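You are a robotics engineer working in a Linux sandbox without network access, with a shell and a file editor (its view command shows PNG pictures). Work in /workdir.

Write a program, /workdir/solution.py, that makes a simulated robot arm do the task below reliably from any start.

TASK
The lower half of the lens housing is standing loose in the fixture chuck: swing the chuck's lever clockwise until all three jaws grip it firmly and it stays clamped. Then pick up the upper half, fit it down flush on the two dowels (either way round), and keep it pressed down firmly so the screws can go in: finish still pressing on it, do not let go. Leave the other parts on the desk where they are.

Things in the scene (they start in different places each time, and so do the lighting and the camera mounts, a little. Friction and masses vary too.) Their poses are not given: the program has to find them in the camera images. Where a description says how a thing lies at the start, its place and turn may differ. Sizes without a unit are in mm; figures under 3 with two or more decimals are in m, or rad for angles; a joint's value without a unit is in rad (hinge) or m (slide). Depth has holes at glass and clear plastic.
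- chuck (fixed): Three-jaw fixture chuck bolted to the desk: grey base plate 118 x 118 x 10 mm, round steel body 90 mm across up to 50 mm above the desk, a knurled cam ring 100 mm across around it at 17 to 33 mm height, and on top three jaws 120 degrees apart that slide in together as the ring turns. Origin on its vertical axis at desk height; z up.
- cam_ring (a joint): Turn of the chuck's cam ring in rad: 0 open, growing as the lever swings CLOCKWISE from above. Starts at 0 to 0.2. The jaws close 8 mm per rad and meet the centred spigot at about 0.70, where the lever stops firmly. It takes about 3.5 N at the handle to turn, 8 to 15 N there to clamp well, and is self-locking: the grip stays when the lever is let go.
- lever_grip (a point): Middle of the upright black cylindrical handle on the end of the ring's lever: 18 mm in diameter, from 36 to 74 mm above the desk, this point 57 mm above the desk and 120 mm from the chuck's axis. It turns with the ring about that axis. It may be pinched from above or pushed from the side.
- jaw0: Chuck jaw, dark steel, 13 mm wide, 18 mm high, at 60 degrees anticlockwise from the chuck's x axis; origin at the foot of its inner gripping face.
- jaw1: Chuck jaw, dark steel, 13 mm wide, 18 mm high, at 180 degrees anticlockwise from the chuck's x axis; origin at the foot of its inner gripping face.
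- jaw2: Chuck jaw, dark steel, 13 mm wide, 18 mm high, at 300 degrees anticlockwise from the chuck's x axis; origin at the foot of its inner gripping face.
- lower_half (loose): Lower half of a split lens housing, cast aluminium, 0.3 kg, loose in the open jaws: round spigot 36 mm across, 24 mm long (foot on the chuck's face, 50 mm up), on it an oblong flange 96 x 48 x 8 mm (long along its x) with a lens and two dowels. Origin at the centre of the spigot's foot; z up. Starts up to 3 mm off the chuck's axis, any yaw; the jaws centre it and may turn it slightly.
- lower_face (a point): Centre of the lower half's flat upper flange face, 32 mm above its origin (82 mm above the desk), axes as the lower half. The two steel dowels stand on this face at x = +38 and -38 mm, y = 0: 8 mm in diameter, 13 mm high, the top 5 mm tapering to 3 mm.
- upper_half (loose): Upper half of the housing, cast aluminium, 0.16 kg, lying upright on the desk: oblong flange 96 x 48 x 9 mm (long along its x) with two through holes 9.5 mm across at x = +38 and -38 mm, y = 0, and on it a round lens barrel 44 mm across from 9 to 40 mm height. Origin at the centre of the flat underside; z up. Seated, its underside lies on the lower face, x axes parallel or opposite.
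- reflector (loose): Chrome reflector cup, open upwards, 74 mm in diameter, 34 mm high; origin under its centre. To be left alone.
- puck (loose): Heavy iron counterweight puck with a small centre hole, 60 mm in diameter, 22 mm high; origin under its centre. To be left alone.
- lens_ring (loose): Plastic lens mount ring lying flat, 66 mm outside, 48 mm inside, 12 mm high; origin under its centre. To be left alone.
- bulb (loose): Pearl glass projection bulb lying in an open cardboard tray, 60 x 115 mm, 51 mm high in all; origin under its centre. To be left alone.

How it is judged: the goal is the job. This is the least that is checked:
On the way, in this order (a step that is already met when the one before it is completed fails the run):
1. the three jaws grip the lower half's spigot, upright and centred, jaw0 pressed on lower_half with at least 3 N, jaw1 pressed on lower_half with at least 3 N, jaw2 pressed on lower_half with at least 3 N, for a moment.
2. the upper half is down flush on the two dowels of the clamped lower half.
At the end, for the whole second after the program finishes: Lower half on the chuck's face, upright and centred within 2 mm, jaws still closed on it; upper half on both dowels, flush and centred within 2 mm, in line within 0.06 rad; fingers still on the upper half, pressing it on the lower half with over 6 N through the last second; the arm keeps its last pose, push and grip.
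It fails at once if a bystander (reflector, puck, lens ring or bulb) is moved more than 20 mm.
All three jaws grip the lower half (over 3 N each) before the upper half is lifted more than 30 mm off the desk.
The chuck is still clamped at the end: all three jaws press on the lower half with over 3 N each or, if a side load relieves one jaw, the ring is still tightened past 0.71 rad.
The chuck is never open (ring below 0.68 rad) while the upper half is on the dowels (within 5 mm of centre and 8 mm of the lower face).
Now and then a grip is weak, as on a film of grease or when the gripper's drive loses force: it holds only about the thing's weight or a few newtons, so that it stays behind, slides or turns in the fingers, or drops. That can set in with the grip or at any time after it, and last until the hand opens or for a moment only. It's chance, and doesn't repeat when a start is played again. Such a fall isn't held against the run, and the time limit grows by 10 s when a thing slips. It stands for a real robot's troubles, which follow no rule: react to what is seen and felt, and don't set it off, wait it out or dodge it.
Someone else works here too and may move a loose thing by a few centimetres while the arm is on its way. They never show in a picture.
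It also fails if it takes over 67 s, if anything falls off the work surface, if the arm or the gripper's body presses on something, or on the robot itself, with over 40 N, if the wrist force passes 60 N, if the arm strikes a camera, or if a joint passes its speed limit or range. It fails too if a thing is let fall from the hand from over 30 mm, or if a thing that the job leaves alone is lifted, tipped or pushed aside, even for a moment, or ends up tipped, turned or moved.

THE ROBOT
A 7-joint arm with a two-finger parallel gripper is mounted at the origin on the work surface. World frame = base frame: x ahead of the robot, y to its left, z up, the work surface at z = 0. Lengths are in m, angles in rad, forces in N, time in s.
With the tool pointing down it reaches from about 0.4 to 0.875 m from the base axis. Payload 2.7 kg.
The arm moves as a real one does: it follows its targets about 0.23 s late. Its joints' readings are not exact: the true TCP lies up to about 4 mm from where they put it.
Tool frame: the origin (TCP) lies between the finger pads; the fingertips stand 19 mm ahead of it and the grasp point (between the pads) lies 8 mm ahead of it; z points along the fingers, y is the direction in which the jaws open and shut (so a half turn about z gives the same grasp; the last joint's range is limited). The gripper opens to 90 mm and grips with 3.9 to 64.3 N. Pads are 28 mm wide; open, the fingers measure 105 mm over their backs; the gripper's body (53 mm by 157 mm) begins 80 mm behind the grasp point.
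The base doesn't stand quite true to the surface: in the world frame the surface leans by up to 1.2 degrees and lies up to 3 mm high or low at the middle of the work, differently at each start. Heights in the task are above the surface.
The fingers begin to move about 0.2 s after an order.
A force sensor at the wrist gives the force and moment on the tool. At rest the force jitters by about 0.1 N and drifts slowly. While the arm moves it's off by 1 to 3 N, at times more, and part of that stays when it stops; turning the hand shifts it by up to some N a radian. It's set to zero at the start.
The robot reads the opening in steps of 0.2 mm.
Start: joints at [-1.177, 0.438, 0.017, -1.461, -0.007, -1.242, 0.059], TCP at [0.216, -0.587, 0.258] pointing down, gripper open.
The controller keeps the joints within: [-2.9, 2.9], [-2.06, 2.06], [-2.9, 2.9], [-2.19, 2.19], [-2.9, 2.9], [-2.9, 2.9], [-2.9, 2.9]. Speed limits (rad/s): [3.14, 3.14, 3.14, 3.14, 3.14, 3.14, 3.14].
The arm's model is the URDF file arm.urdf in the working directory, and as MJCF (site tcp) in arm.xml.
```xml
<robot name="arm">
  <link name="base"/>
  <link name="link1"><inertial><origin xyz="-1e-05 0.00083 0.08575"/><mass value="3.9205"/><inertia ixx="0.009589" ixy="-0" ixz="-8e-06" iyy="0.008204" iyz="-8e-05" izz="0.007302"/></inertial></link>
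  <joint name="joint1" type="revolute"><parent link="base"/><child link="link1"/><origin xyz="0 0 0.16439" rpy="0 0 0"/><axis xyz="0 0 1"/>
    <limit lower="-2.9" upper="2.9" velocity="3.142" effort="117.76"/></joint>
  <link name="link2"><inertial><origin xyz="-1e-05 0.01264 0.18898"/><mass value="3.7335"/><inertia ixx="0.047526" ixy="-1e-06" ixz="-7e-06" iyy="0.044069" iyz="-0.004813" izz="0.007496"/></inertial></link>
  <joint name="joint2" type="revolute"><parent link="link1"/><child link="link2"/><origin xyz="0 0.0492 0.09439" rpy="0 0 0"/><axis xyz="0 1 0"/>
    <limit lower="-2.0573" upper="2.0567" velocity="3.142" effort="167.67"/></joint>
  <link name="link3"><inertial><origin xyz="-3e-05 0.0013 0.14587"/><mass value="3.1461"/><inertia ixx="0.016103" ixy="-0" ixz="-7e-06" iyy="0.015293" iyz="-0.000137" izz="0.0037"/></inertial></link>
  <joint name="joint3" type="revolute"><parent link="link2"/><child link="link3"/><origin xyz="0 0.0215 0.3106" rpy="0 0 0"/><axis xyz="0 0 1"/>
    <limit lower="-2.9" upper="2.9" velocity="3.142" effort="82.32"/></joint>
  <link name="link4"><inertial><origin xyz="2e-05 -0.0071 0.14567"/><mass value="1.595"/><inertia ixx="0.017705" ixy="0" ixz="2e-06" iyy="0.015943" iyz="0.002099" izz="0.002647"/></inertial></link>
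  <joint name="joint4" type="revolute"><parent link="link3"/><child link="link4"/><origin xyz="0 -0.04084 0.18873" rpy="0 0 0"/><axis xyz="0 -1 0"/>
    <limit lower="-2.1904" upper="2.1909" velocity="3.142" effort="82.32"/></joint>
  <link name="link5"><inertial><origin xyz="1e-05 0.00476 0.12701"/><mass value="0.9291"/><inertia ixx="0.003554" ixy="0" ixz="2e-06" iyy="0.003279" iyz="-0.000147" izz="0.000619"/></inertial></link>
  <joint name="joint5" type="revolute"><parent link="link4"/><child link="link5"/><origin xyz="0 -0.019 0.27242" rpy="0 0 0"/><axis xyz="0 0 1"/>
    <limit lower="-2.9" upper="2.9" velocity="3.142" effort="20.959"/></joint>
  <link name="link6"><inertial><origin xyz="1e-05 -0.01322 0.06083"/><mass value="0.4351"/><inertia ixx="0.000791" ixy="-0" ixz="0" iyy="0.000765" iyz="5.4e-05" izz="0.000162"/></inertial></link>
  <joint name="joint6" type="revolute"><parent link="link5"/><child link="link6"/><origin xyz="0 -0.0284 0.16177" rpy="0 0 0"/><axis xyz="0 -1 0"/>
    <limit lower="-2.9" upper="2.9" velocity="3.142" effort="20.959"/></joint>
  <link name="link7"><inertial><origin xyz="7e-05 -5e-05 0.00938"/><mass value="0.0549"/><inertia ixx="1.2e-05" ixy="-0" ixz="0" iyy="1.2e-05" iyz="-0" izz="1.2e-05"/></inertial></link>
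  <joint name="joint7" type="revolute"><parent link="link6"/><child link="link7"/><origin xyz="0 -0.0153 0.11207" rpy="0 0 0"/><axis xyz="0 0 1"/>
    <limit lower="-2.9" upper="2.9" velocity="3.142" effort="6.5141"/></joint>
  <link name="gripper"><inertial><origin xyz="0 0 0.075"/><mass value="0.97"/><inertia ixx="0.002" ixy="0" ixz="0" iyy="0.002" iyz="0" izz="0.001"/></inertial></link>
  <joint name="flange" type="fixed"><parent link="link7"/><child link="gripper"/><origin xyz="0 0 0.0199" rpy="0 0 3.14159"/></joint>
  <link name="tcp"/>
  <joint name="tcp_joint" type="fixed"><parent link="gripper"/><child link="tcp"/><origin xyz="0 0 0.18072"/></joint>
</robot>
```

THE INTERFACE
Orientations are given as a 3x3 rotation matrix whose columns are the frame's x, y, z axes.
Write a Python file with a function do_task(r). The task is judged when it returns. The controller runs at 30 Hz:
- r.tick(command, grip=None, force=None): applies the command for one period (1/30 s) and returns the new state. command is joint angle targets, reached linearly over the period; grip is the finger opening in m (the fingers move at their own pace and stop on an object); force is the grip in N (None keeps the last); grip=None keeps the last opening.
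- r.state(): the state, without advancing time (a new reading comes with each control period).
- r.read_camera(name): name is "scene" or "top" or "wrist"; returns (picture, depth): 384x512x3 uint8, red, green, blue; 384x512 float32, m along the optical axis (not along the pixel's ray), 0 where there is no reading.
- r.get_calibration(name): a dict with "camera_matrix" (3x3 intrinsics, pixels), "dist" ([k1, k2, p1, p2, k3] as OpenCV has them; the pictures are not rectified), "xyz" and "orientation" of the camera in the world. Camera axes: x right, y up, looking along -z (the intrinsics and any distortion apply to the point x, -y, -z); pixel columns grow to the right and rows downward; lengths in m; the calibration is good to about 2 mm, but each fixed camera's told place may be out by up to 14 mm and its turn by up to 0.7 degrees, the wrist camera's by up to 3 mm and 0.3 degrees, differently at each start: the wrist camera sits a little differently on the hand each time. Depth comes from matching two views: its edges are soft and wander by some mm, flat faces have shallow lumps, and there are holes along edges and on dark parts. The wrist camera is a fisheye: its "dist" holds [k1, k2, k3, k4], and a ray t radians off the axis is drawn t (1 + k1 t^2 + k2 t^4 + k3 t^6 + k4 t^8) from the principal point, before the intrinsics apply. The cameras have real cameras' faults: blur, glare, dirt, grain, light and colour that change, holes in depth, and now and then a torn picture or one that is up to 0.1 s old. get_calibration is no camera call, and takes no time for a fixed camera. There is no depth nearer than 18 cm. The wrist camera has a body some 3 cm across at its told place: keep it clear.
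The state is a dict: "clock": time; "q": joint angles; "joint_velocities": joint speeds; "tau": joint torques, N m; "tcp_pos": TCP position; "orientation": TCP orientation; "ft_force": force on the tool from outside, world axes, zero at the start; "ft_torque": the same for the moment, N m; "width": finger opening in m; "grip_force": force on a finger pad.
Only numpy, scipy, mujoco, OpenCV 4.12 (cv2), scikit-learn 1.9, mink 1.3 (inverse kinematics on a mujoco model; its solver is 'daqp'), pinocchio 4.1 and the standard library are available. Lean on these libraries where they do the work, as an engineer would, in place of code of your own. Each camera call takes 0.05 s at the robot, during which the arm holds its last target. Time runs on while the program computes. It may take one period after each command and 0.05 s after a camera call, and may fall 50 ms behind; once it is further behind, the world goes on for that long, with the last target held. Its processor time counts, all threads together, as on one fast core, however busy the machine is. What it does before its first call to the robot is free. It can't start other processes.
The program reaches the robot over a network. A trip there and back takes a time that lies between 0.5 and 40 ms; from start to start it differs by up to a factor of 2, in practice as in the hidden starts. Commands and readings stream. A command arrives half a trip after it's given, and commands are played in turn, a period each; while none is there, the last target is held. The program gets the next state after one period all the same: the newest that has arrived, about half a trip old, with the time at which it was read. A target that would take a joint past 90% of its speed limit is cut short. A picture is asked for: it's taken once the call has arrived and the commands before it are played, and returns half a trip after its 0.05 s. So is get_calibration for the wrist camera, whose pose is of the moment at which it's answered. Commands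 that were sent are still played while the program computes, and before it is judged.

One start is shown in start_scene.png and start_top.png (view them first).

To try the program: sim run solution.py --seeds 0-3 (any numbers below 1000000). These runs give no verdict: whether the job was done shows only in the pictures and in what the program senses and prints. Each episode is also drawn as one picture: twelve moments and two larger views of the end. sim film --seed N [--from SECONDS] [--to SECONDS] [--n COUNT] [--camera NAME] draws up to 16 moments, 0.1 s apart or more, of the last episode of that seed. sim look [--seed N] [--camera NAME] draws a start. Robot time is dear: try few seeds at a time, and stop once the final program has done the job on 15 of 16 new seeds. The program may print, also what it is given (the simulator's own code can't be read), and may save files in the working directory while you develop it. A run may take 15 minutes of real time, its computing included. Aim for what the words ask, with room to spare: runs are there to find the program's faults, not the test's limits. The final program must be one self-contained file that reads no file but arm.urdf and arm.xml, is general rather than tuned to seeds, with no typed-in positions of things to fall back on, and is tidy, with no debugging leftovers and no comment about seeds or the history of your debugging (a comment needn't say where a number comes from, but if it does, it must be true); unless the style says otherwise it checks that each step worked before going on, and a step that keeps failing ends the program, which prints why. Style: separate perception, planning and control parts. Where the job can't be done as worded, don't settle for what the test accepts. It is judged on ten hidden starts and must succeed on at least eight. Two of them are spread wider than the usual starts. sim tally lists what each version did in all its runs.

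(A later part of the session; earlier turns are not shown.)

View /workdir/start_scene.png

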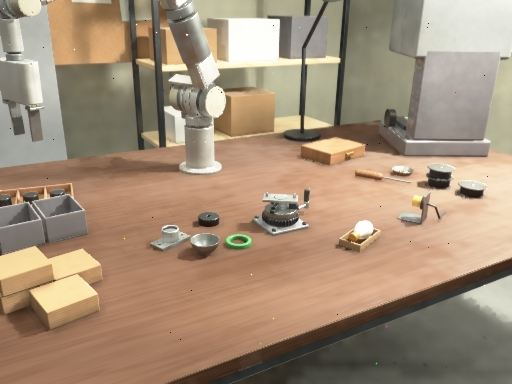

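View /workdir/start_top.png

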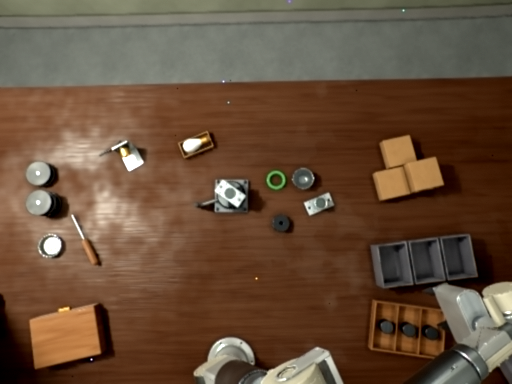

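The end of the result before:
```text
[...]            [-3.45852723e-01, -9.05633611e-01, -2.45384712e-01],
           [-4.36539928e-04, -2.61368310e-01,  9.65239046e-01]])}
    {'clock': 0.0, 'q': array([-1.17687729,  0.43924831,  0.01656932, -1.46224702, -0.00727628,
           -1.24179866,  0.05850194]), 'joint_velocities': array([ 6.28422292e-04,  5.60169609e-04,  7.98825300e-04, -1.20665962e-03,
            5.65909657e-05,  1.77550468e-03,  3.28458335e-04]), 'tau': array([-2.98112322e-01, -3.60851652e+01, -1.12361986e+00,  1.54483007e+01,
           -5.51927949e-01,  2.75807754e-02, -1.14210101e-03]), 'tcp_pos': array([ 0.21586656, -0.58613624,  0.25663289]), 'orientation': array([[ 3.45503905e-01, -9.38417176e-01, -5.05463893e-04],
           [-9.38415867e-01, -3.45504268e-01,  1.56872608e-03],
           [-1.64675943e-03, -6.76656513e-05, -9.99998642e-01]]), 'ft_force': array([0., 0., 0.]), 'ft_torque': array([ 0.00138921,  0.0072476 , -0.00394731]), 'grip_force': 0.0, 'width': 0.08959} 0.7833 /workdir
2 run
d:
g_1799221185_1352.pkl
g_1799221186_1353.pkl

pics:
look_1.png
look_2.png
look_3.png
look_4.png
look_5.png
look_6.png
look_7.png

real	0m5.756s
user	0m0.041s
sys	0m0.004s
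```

```bash
cd /workdir; cat > v1.py <<'E'
import pickle,glob,numpy as np,cv2
def rays(cal,fish):
    u,v=np.meshgrid(np.arange(512.),np.arange(384.)); p=np.stack([u,v],-1).reshape(-1,1,2)
    n=(cv2.fisheye.undistortPoints(p,cal['camera_matrix'],cal['dist']) if fish else cv2.undistortPoints(p,cal['camera_matrix'],cal['dist'])).reshape(384,512,2)
    return np.dstack([n[...,0],-n[...,1],-np.ones((384,512))])
rows=[]
for f in sorted(glob.glob('d/g_*')):
    o=pickle.load(open(f,'rb')); row=[]
    s=o['s'];cal=o['wrist'][0]
    print(s['orientation'].T@(cal['xyz']-s['tcp_pos']), s['orientation'].T@cal['orientation'])
    for c in ['top','scene','wrist']:
        cal,fr=o[c]; d=fr[0][1]
        P=(rays(cal,c=='wrist')*d[...,None])@cal['orientation'].T+cal['xyz']
        h=cv2.applyColorMap(np.clip((P[...,2]+.02)/.12*255,0,255).astype('u1'),cv2.COLORMAP_TURBO); h[d==0]=0
        row.append(h)
        print(c,np.median(np.abs(fr[0][1]-fr[1][1])))
    rows.append(np.hstack(row))
cv2.imwrite('m.png',np.vstack(rows))
E
python v1.py
```

View /workdir/m.png

```text
[ 0.07831076 -0.01726243 -0.15870754] [[ 3.82302419e-04  9.65671123e-01  2.59767466e-01]
 [ 9.99999861e-01 -4.63741882e-04  2.52224728e-04]
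 [ 3.64031190e-04  2.59767333e-01 -9.65671166e-01]]
top 0.0030855834
scene 0.0047907233
wrist 0.00041933358
[ 0.07830022 -0.01726394 -0.158708  ] [[ 3.71988135e-04  9.65668131e-01  2.59778603e-01]
 [ 9.99999863e-01 -4.54883743e-04  2.58984572e-04]
 [ 3.68262211e-04  2.59778471e-01 -9.65668168e-01]]
top 0.0030919313
scene 0.0047079325
wrist 0.00043354928
```

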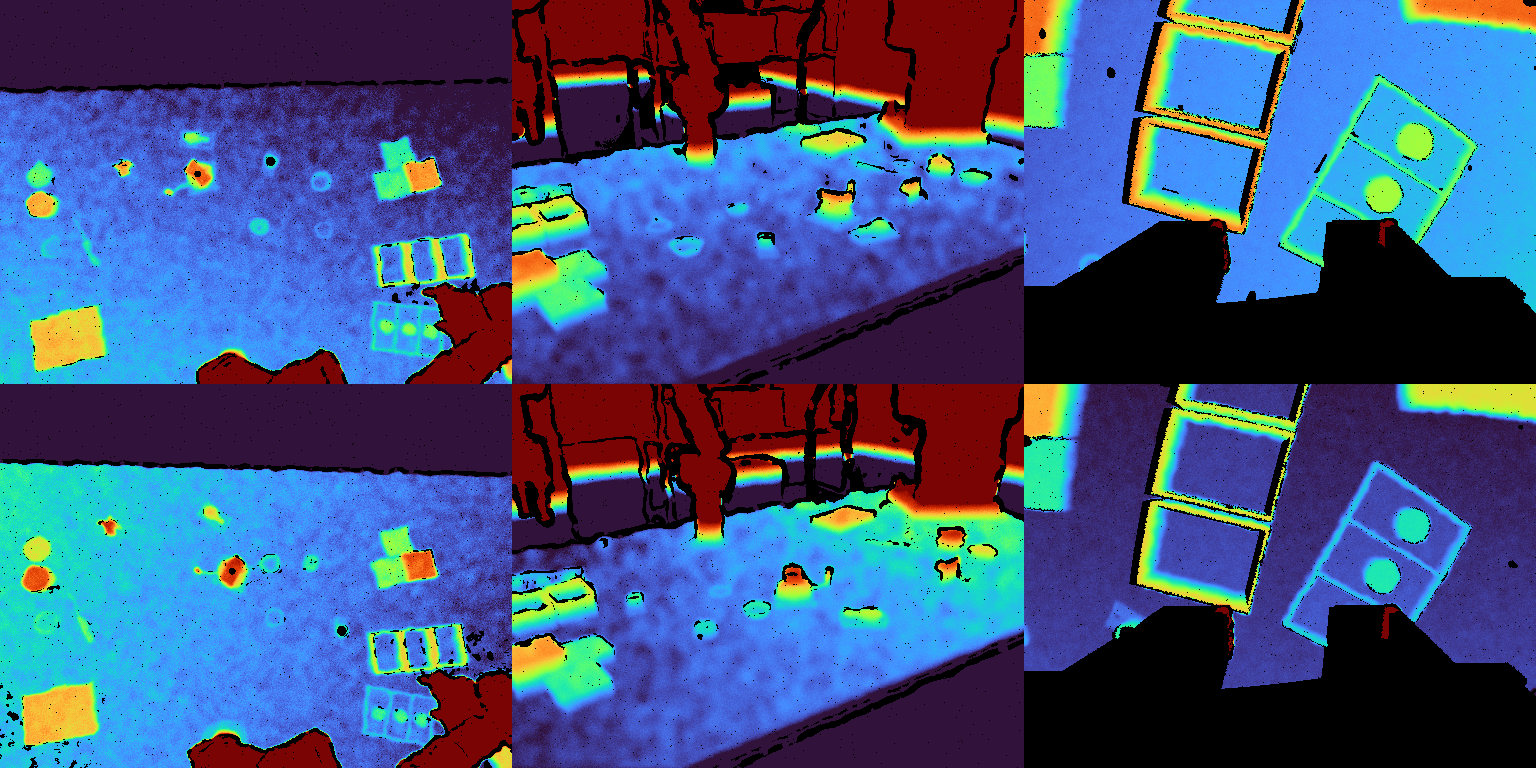

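```bash
cd /workdir; cat > core.py <<'E'
import numpy as np, cv2, mujoco, mink
from scipy.spatial.transform import Rotation
DT=1/30
def wrap(a,p=2*np.pi): return (a+p/2)%p-p/2
def down(yaw):
    c,s=np.cos(yaw),np.sin(yaw); return np.array([[c,s,0],[s,-c,0],[0,0,-1.]])
class Kin:
    def __init__(s):
        s.m=mujoco.MjModel.from_xml_path('arm.xml'); s.c=mink.Configuration(s.m)
        s.t=mink.FrameTask('tcp','site',1.0,0.5,lm_damping=1e-4)
        s.p=mink.PostureTask(s.m,cost=np.array([0,0,.01,0,0,0,0])+1e-4)
    def fk(s,q):
        s.c.update(q); T=s.c.get_transform_frame_to_world('tcp','site'); return T.translation().copy(),T.rotation().as_matrix()
    def ik(s,q,p,R,n=3):
        s.c.update(q); s.t.set_target(mink.SE3.from_rotation_and_translation(mink.SO3.from_matrix(R),p))
        rest=q.copy(); rest[2]*=.97; s.p.set_target(rest)
        for _ in range(n):
            s.c.integrate_inplace(mink.solve_ik(s.c,[s.t,s.p],1.0,'daqp',damping=1e-8),1.0)
        return s.c.q.copy()
class Arm:
    def __init__(s,r):
        s.r=r; s.k=Kin(); s.s=r.state(); s.q=s.s['q'].copy(); s.p,R=s.k.fk(s.q); s.yaw=np.arctan2(R[1,0],R[0,0]); s.log=[]
    def step(s,p,yaw,**k):
        s.p=np.array(p,float); s.yaw=yaw; s.q=s.k.ik(s.q,s.p,down(yaw),2); s.s=s.r.tick(s.q,**k); s.log.append((s.p.copy(),yaw,s.s))
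    def move(s,p,yaw,v=.35,w=1.3):
        p0,y0=s.p.copy(),s.yaw; p=np.array(p,float)
        d=np.linalg.norm(p-p0)
        T=max(d/v,abs(yaw-y0)/w,.3,np.sqrt(d*5)); n=int(T/DT)+1
        for i in range(1,n+1):
            t=i/n; u=t**3*(10-15*t+6*t*t); s.step(p0+u*(p-p0),y0+u*(yaw-y0))
    def wait(s,T,**k):
        for _ in range(int(T/DT)): s.step(s.p,s.yaw,**k)
def rays(cal,fish):
    u,v=np.meshgrid(np.arange(512.),np.arange(384.)); p=np.stack([u,v],-1).reshape(-1,1,2)
    n=(cv2.fisheye.undistortPoints(p,cal['camera_matrix'],cal['dist']) if fish else cv2.undistortPoints(p,cal['camera_matrix'],cal['dist'])).reshape(384,512,2)
    return np.dstack([n[...,0],-n[...,1],-np.ones((384,512))])
def cloud(cal,d,fish): return (rays(cal,fish)*d[...,None])@cal['orientation'].T+cal['xyz']
def plane(P):
    m=np.abs(P[:,2])<.04; A=np.c_[P[:,:2],np.ones(len(P))]
    for tol in (.015,.008,.005,.004):
        c=np.linalg.lstsq(A[m],P[m,2],rcond=None)[0]; m=np.abs(P[:,2]-A@c)<tol
    return c
E
cat > ex1.py <<'E'
import pickle,os,time
exec(open('core.py').read())
def do_task(r):
    a=Arm(r); out={'w':[]}
    for c in ('top','scene'): out[c]=(r.get_calibration(c),r.read_camera(c))
    cal,(im,d)=out['top']; P=cloud(cal,d,False); rr=np.hypot(P[...,0],P[...,1])
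    m=(d>0)&(rr>.35)&(rr<.8)&(abs(P[...,1])<.4)&(P[...,0]>.35)
    c=plane(P[m]); h=P[...,2]-P[...,:2]@c[:2]-c[2]
    s=cv2.blur((m&(h>.055)&(h<.1)&(abs(P[...,1])<.25)).astype('f4'),(21,21)); v,u=np.unravel_index(s.argmax(),s.shape)
    k=m&(h>.055); k[:v-15]=0;k[v+15:]=0;k[:,:u-15]=0;k[:,u+15:]=0
    ch=P[k].mean(0)[:2]
    s=cv2.blur(((d==0)).astype('f4'),(7,7))*cv2.dilate(m.astype('u1'),np.ones((15,15)))*(cv2.blur((m&(h>.05)).astype('f4'),(25,25))<.02)
    v,u=np.unravel_index(s.argmax(),s.shape); up=cloud(cal,np.full_like(d,1.2),False)[v,u,:2]
    print(ch,up)
    def snap(n):
        a.wait(.6); out['w'].append((n,r.get_calibration('wrist'),r.read_camera('wrist'),a.s)); print(n,a.s['clock'],(a.s['tcp_pos']-a.p)*1e3,a.s['ft_force'])
    a.move([.55,-.15,.28],-.2); snap('survey')
    a.move([*ch,.22],0); snap('chuck22')
    a.move([*ch,.15],0); snap('chuck15')
    a.move([*ch,.15],1.5); snap('chuck15b')
    a.move([*up,.15],0); snap('up15')
    a.move([*up,.08],0); snap('up08')
    a.wait(1,grip=.044); snap('w44')
    a.wait(1,grip=0); snap('w0')
    out['log']=a.log
    pickle.dump(out,open(f'd/e_{time.time():.0f}_{os.getpid()}.pkl','wb'))
E
sim run ex1.py --seeds 5-6; cat > v2.py <<'E'
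import pickle,glob,sys
from core import *
for j,f in enumerate(sorted(glob.glob('d/e_*'))):
    o=pickle.load(open(f,'rb')); I=[w[2][0][...,::-1] for w in o['w']]; H=[]
    for n,cal,(im,d),s in o['w']:
        P=cloud(cal,d,True); h=cv2.applyColorMap(np.clip((P[...,2]+.01)/.11*255,0,255).astype('u1'),cv2.COLORMAP_TURBO); h[d==0]=0; H.append(h)
    cv2.imwrite(f'm{j}.png',np.vstack([np.hstack(I[:4]),np.hstack(H[:4]),np.hstack(I[4:]),np.hstack(H[4:])]))
E
python v2.py
```

```text
seed 5: ran (15.56 s)
  peaks (forces smoothed over 0.04 s; joint_speed as a share of its limit): {'wrist_N': 1.12, 'joint_speed': 0.69}
  printed:
    [0.6461699  0.00745577] [ 0.6871128  -0.12270275]
    survey 2.4333 [-0.41051621 -0.69737401 -0.05522832] [-0.11976708 -0.65931692  0.04192667]
    chuck22 4.1667 [-0.19299805 -0.20714934  0.34037586] [-0.2309768  -0.37501231  0.16849162]
    chuck15 5.5 [ 0.2339363  -0.31068429  0.65343687] [ 7.40382514e-02 -2.48171932e-01 -1.36786412e-04]
    chuck15b 7.4 [-0.0142122  -0.3224698   0.03017555] [ 0.1748344  -0.73847122  0.28736396]
    up15 9.3 [-0.17106065  0.9134269  -0.36456598] [-0.10456756 -0.41068906  0.20066697]
    up08 10.6417 [ 0.15914447 -0.20980391  0.64553508] [-0.23767824 -0.15125026 -0.13824997]
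    w44 12.375 [-0.05302897 -0.19796324  0.02093518] [-0.21940715 -0.31888591  0.08770332]
    w0 14.1083 [-0.05552198 -0.20500688  0.01906553] [-0.17769174 -0.22373013  0.044455  ]
seed 6: ran (16.01 s)
  peaks (forces smoothed over 0.04 s; joint_speed as a share of its limit): {'wrist_N': 1.11, 'joint_speed': 0.69}
  printed:
    [0.47058282 0.11726913] [ 0.62892455 -0.24221864]
    survey 2.425 [-0.40256515 -0.68235844 -0.0428882 ] [-0.46604787 -0.35230729  0.00346091]
    chuck22 4.3583 [ 0.12528714 -0.15257333  0.03428012] [-0.44318395  0.17284565  0.24757044]
    chuck15 5.6917 [ 0.18318126 -0.14654657  0.59417666] [-0.74159347 -0.0281787   0.45706831]
    chuck15b 7.5917 [ 0.01475546 -0.2062567   0.00619354] [-0.69594818 -0.83899209  0.33529649]
    up15 9.7583 [-0.09631389  0.68002444  0.04484427] [-0.55240345 -0.05260358  0.27566817]
    up08 11.0917 [ 0.10327749 -0.40162845  0.67918116] [-0.74393016  0.15961832  0.11614765]
    w44 12.825 [-0.11711393 -0.31976687  0.03901415] [-0.37069975 -0.07827569  0.31369331]
    w0 14.5583 [-0.11516327 -0.3239971   0.04849902] [-0.51061739 -0.1251834   0.32140611]
seed 5 drawn, picture: /workdir/pics/film_4_5.png
seed 6 drawn, picture: /workdir/pics/film_4_6.png
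2 run
```

View /workdir/m0.png

View /workdir/m1.png

View /workdir/pics/film_4_5.png

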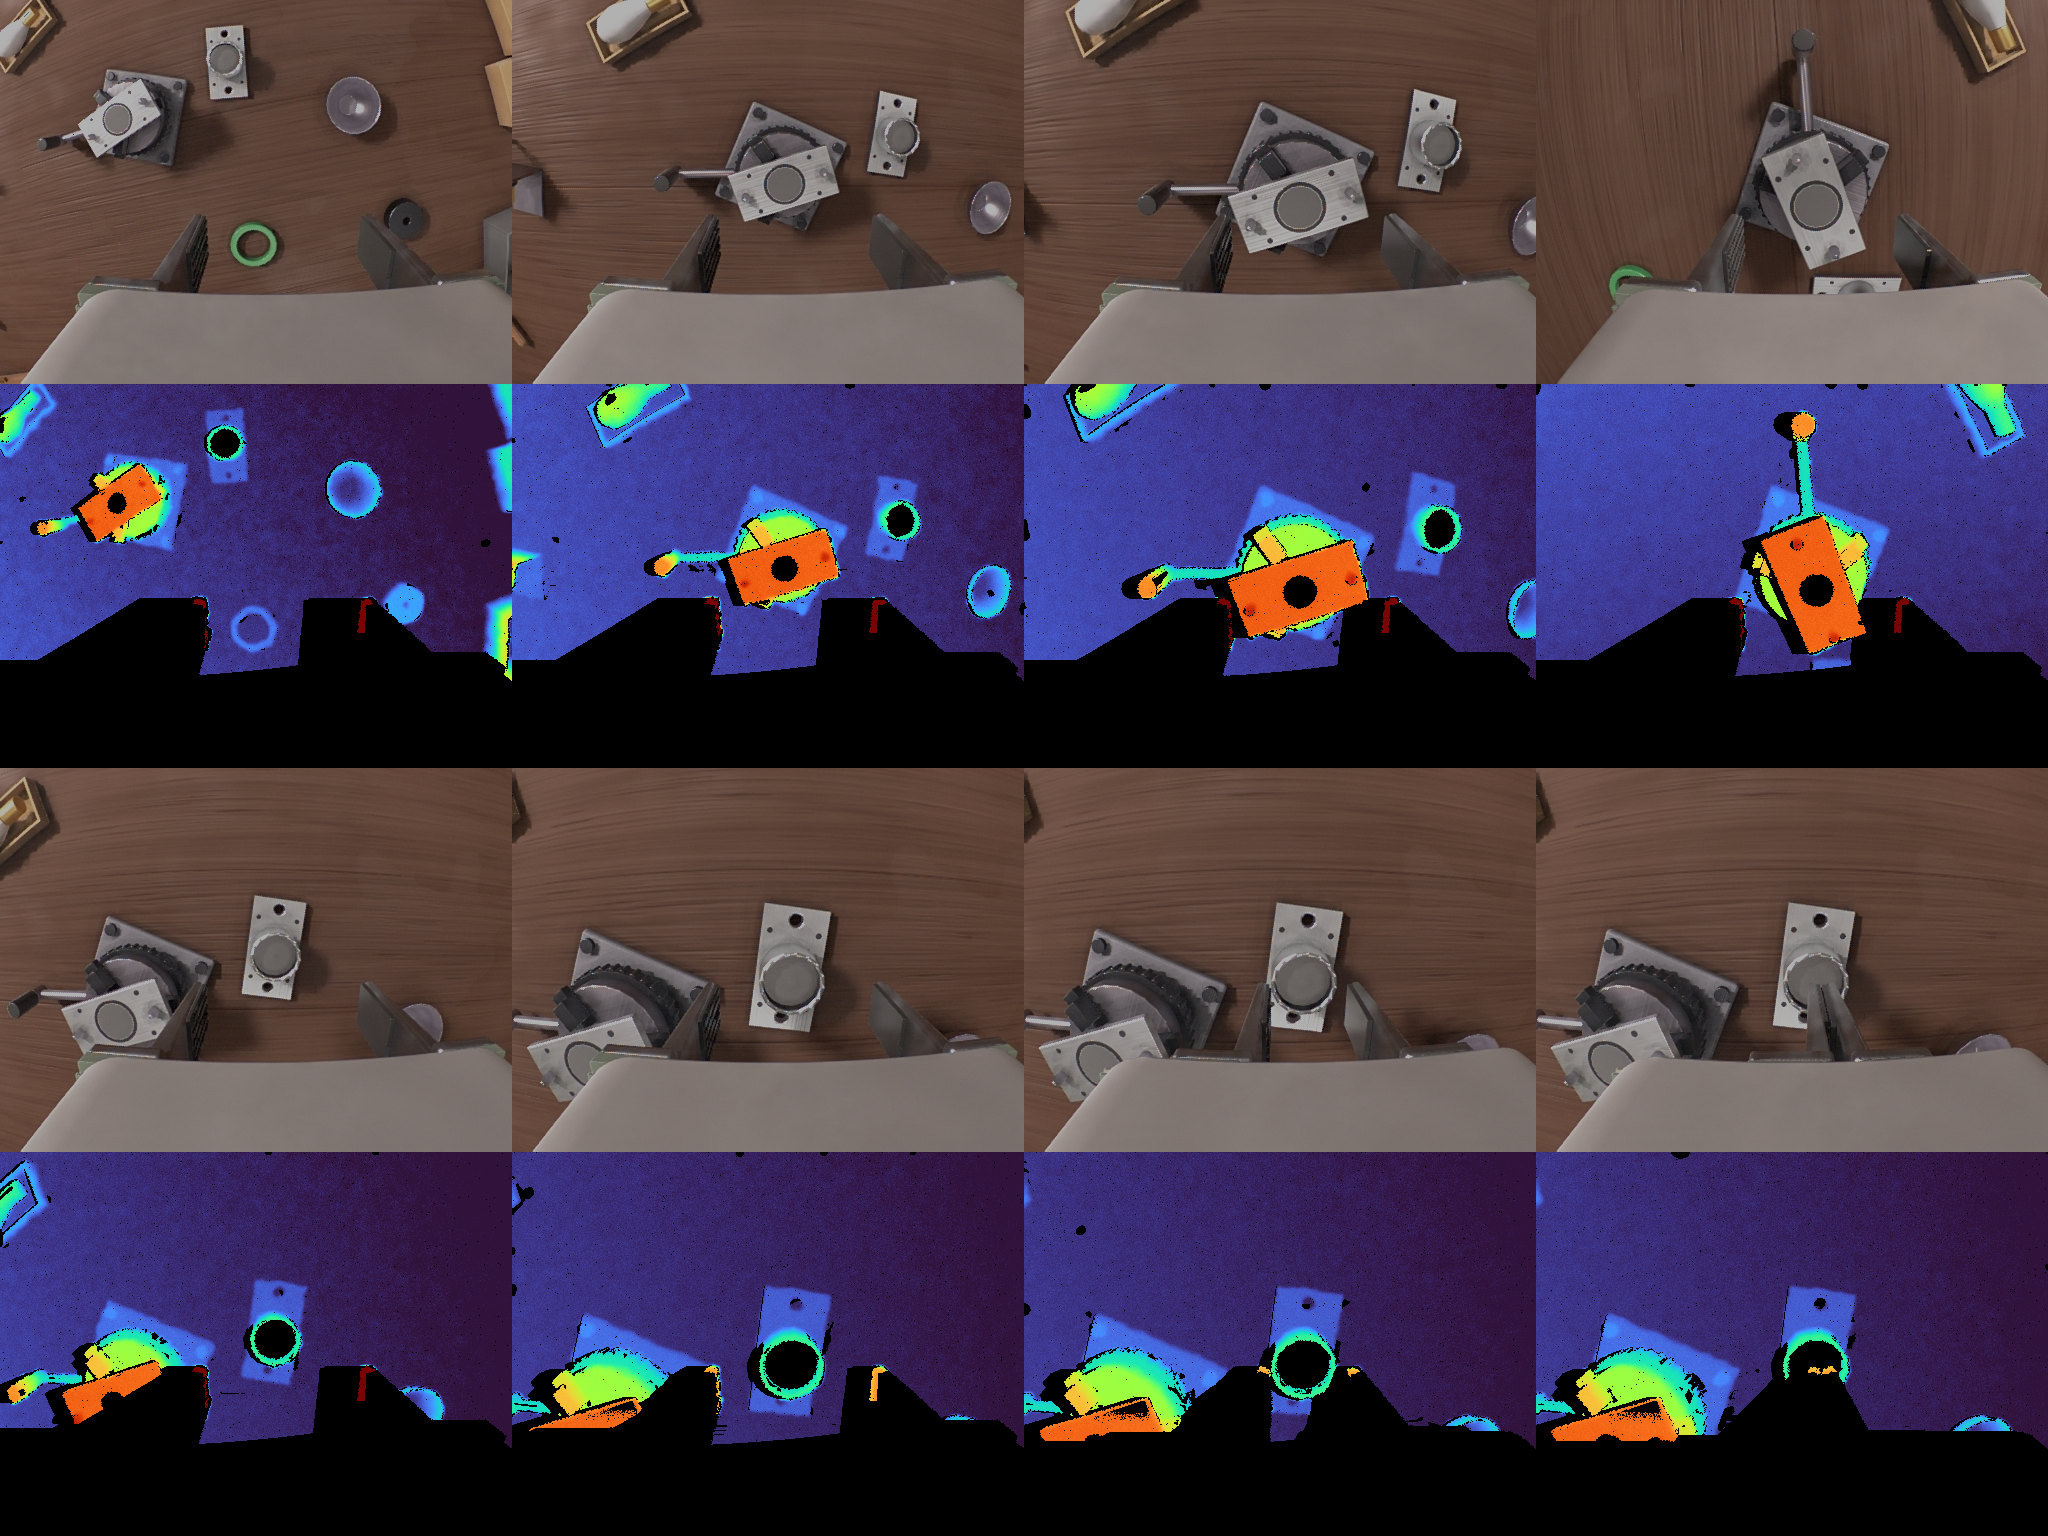

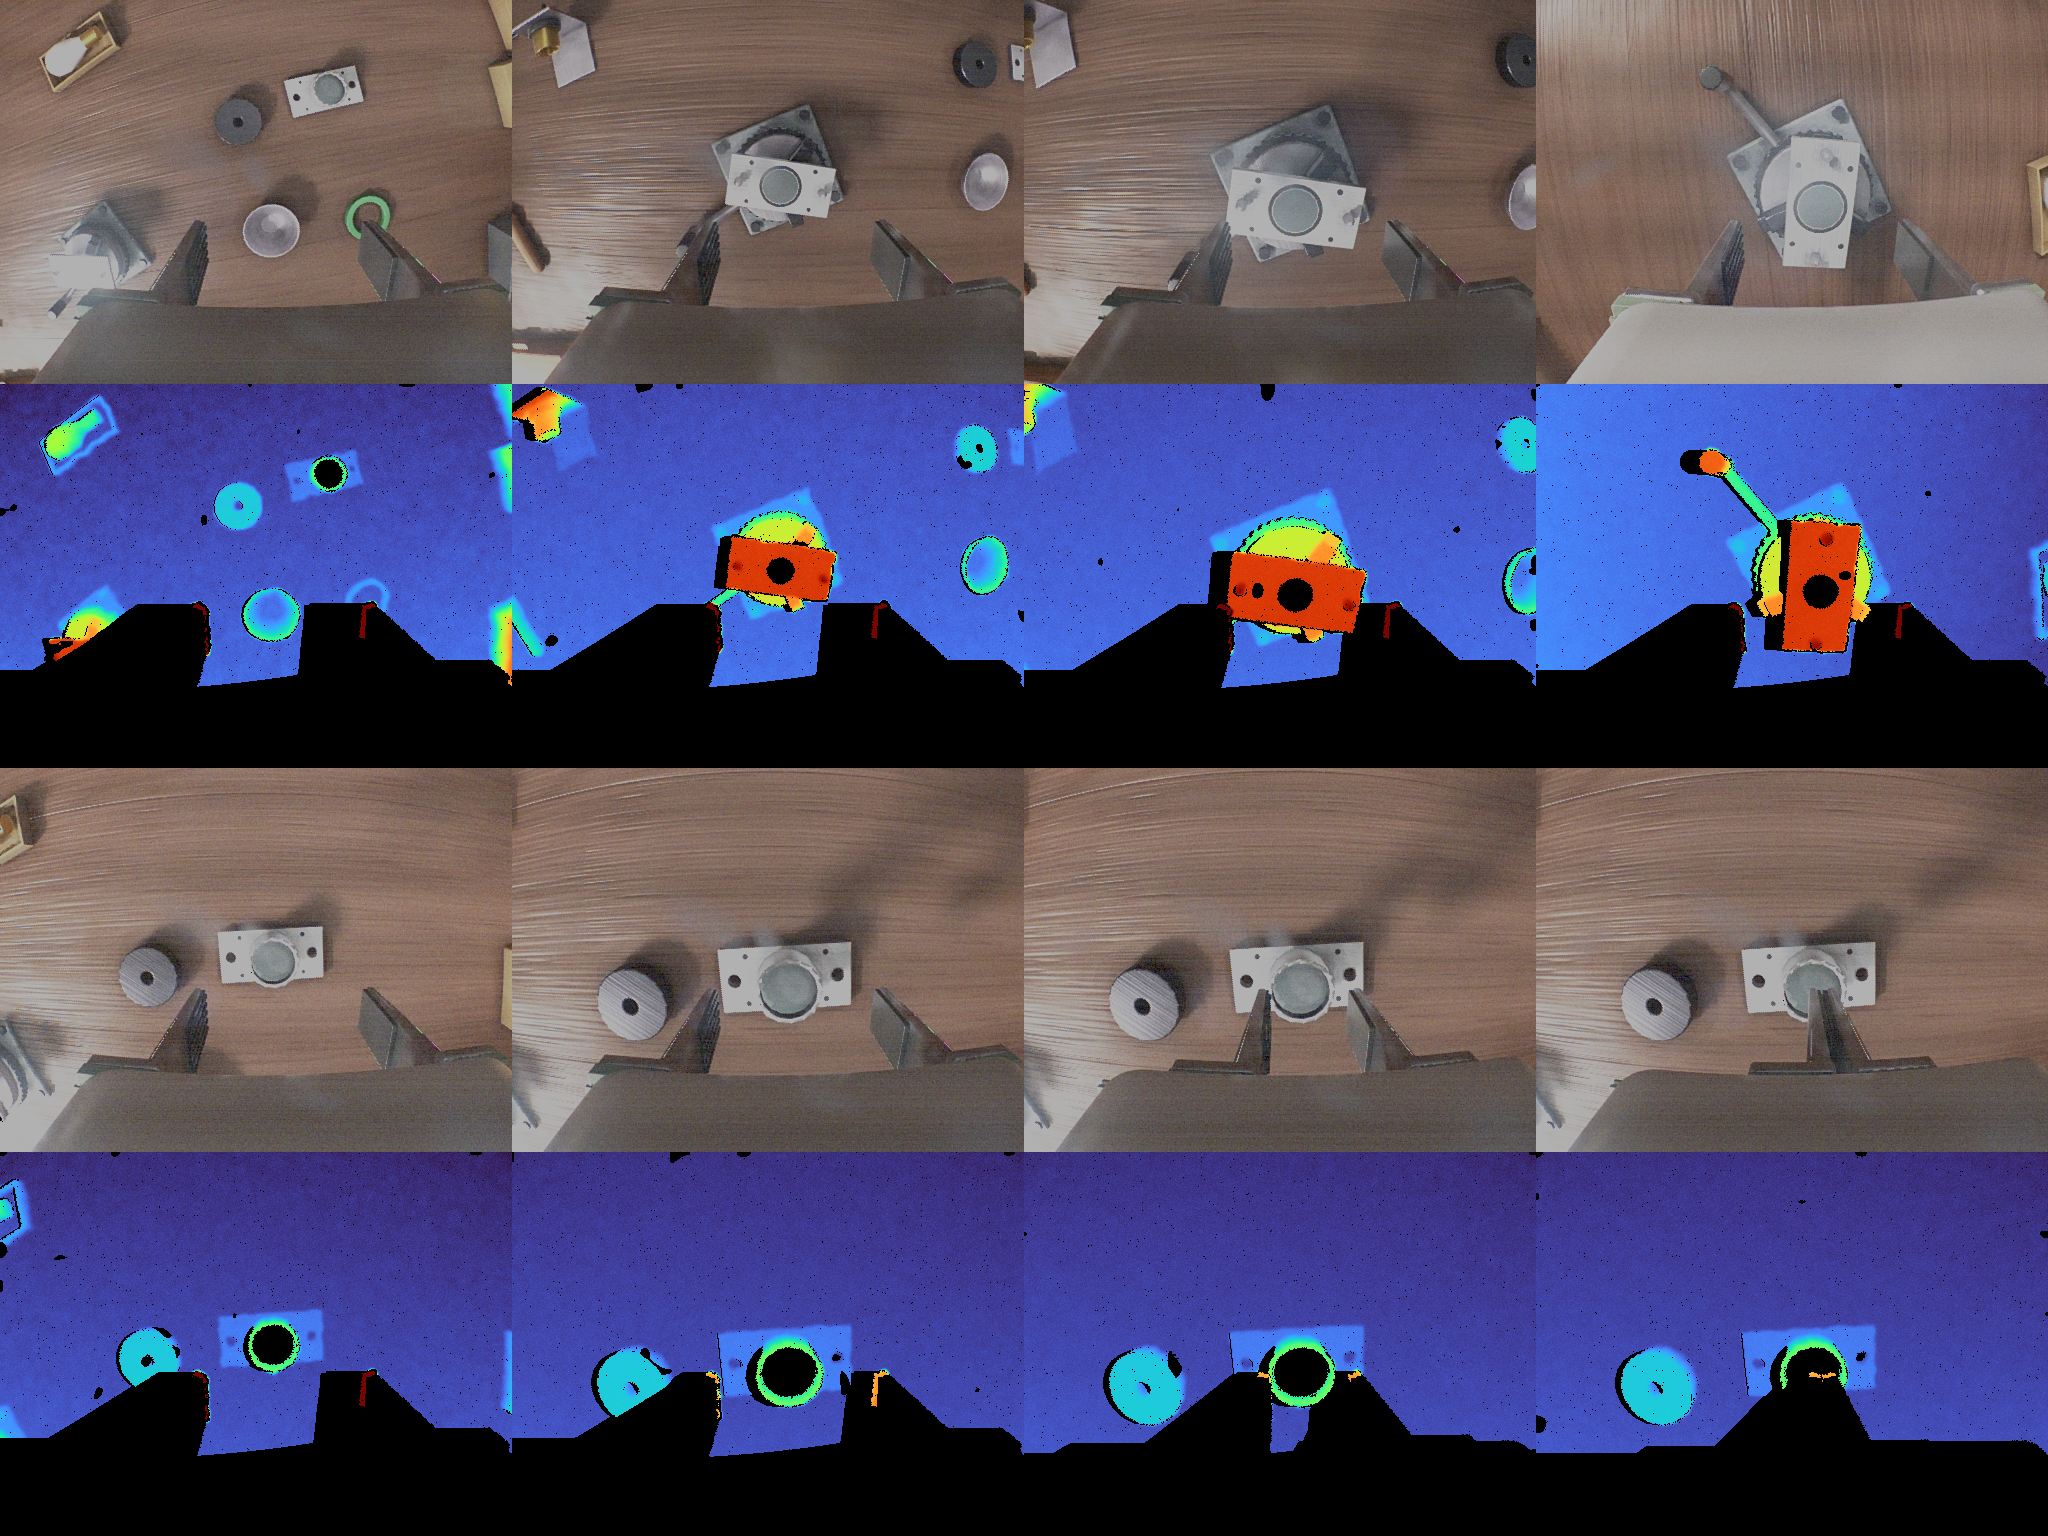

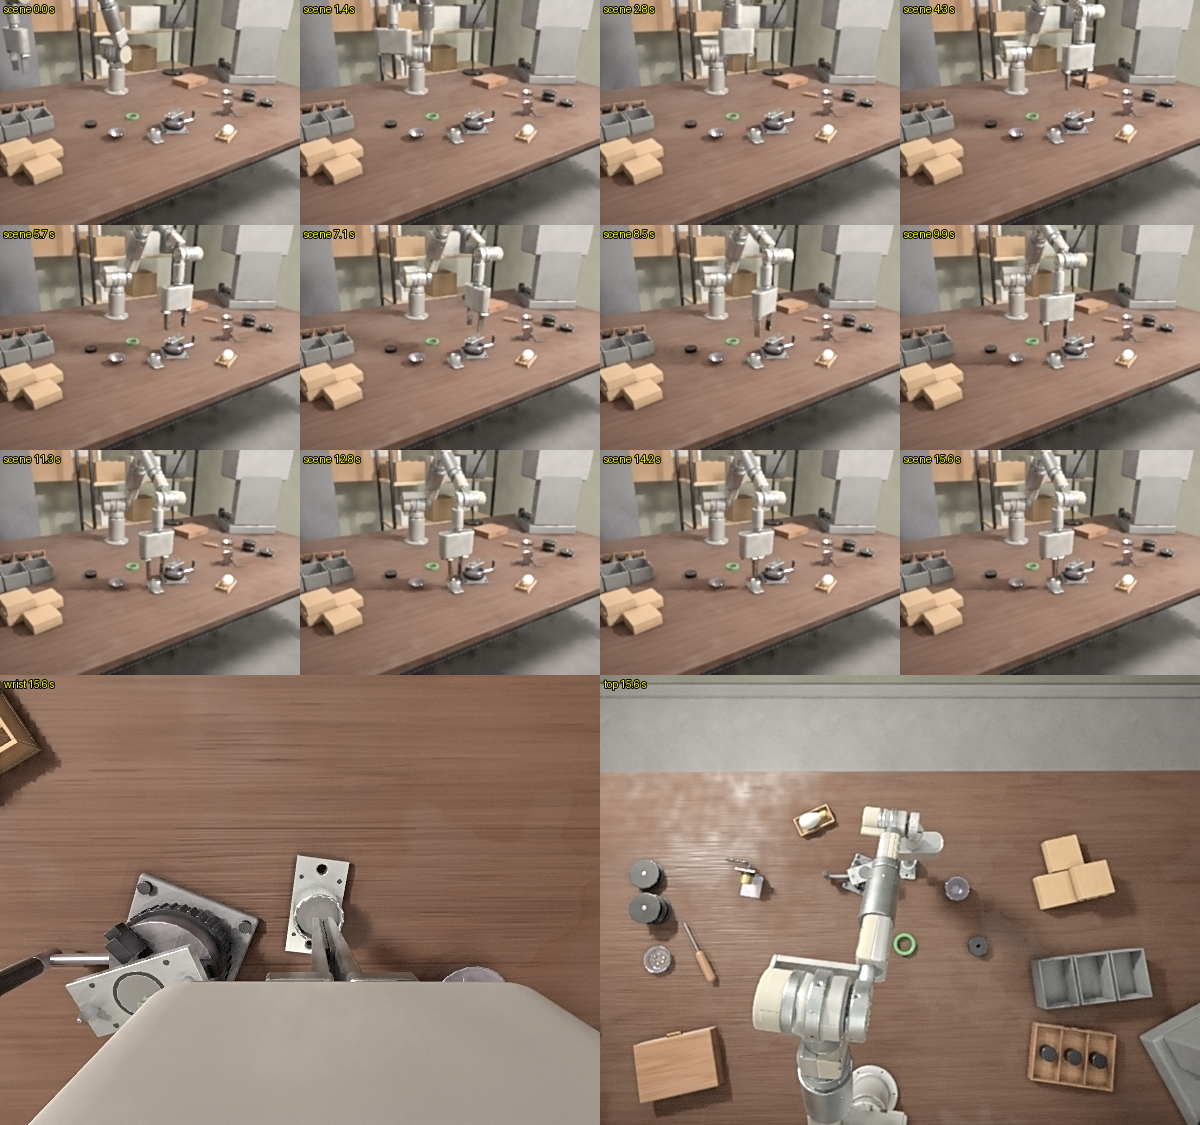

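```bash
cd /workdir; cat > v3.py <<'E'
import pickle,glob,sys
from core import *
rows=[]
for j,f in enumerate(sorted(glob.glob('d/e_*'))):
    o=pickle.load(open(f,'rb')); I=[w[2][0][...,::-1] for w in o['w']]
    rows.append(np.hstack([cv2.resize(I[k][y:y+160,195:355],None,fx=4,fy=4,interpolation=cv2.INTER_CUBIC) for k,y in ((2,125),(5,125),(6,130))]))
    L=o['log']; t=np.array([l[2]['clock'] for l in L]); print(np.diff(t).max(), np.median(np.diff(t)))
    for n,cal,(im,d),s in o['w']:
        P=cloud(cal,d,True); c=plane(P[(d>0)][::5]); h=P[...,2]-P[...,:2]@c[:2]-c[2]
        print(n,np.degrees(c[:2]).round(2),round((c[:2]@s['tcp_pos'][:2]+c[2])*1e3,1),[round(np.median(h[(d>0)&(abs(h-z)<.004)])*1e3,2) for z in (.009,.05,.082)], h[(d>0)&(abs(h)<.004)].std())
cv2.imwrite('m.png',np.vstack(rows))
E
python v3.py 2>/dev/null
```

View /workdir/m.png

```text
0.17499999999999893 0.03330000000000055
survey [-0.31  0.75] -6.4 [np.float64(9.05), np.float64(49.72), np.float64(81.64)] 0.0010231736222048819
chuck22 [-0.26  0.7 ] -4.2 [np.float64(8.94), np.float64(49.31), np.float64(81.54)] 0.0009640579439699991
chuck15 [-0.24  0.7 ] -4.4 [np.float64(8.97), np.float64(49.36), np.float64(81.58)] 0.0008548524915693065
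chuck15b [-0.27  0.76] -4.6 [np.float64(9.43), np.float64(49.72), np.float64(81.6)] 0.0008308825646026228
up15 [-0.31  0.76] -7.0 [np.float64(9.04), np.float64(49.55), np.float64(81.53)] 0.0008363194376361423
up08 [-0.33  0.77] -7.1 [np.float64(9.02), np.float64(49.61), np.float64(81.18)] 0.0007539474439984276
w44 [-0.33  0.76] -7.2 [np.float64(9.16), np.float64(49.6), np.float64(81.34)] 0.0007493470459757752
w0 [-0.32  0.77] -7.2 [np.float64(9.21), np.float64(49.56), np.float64(81.37)] 0.0007462867448149629
0.16670000000000051 0.03330000000000055
survey [-1.19  0.11] -0.1 [np.float64(8.93), np.float64(49.47), np.float64(81.97)] 0.0010137348519819423
chuck22 [-1.05  0.  ] 2.4 [np.float64(9.27), np.float64(50.01), np.float64(82.05)] 0.0009482984733372352
chuck15 [-1.01  0.05] 2.4 [np.float64(9.66), np.float64(50.01), np.float64(82.13)] 0.0008914004578536825
chuck15b [-1.14 -0.17] 2.3 [np.float64(9.85), np.float64(50.03), np.float64(82.12)] 0.0008081761684803696
up15 [-1.25  0.14] -2.1 [np.float64(9.04), np.float64(46.77), np.float64(79.67)] 0.0008165953245543886
up08 [-1.23  0.15] -2.0 [np.float64(9.02), np.float64(50.46), np.float64(nan)] 0.0007306873255077767
w44 [-1.24  0.16] -2.1 [np.float64(8.98), np.float64(50.6), np.float64(nan)] 0.0007280990618491637
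w0 [-1.24  0.15] -2.1 [np.float64(9.02), np.float64(nan), np.float64(nan)] 0.000727016940840888
```

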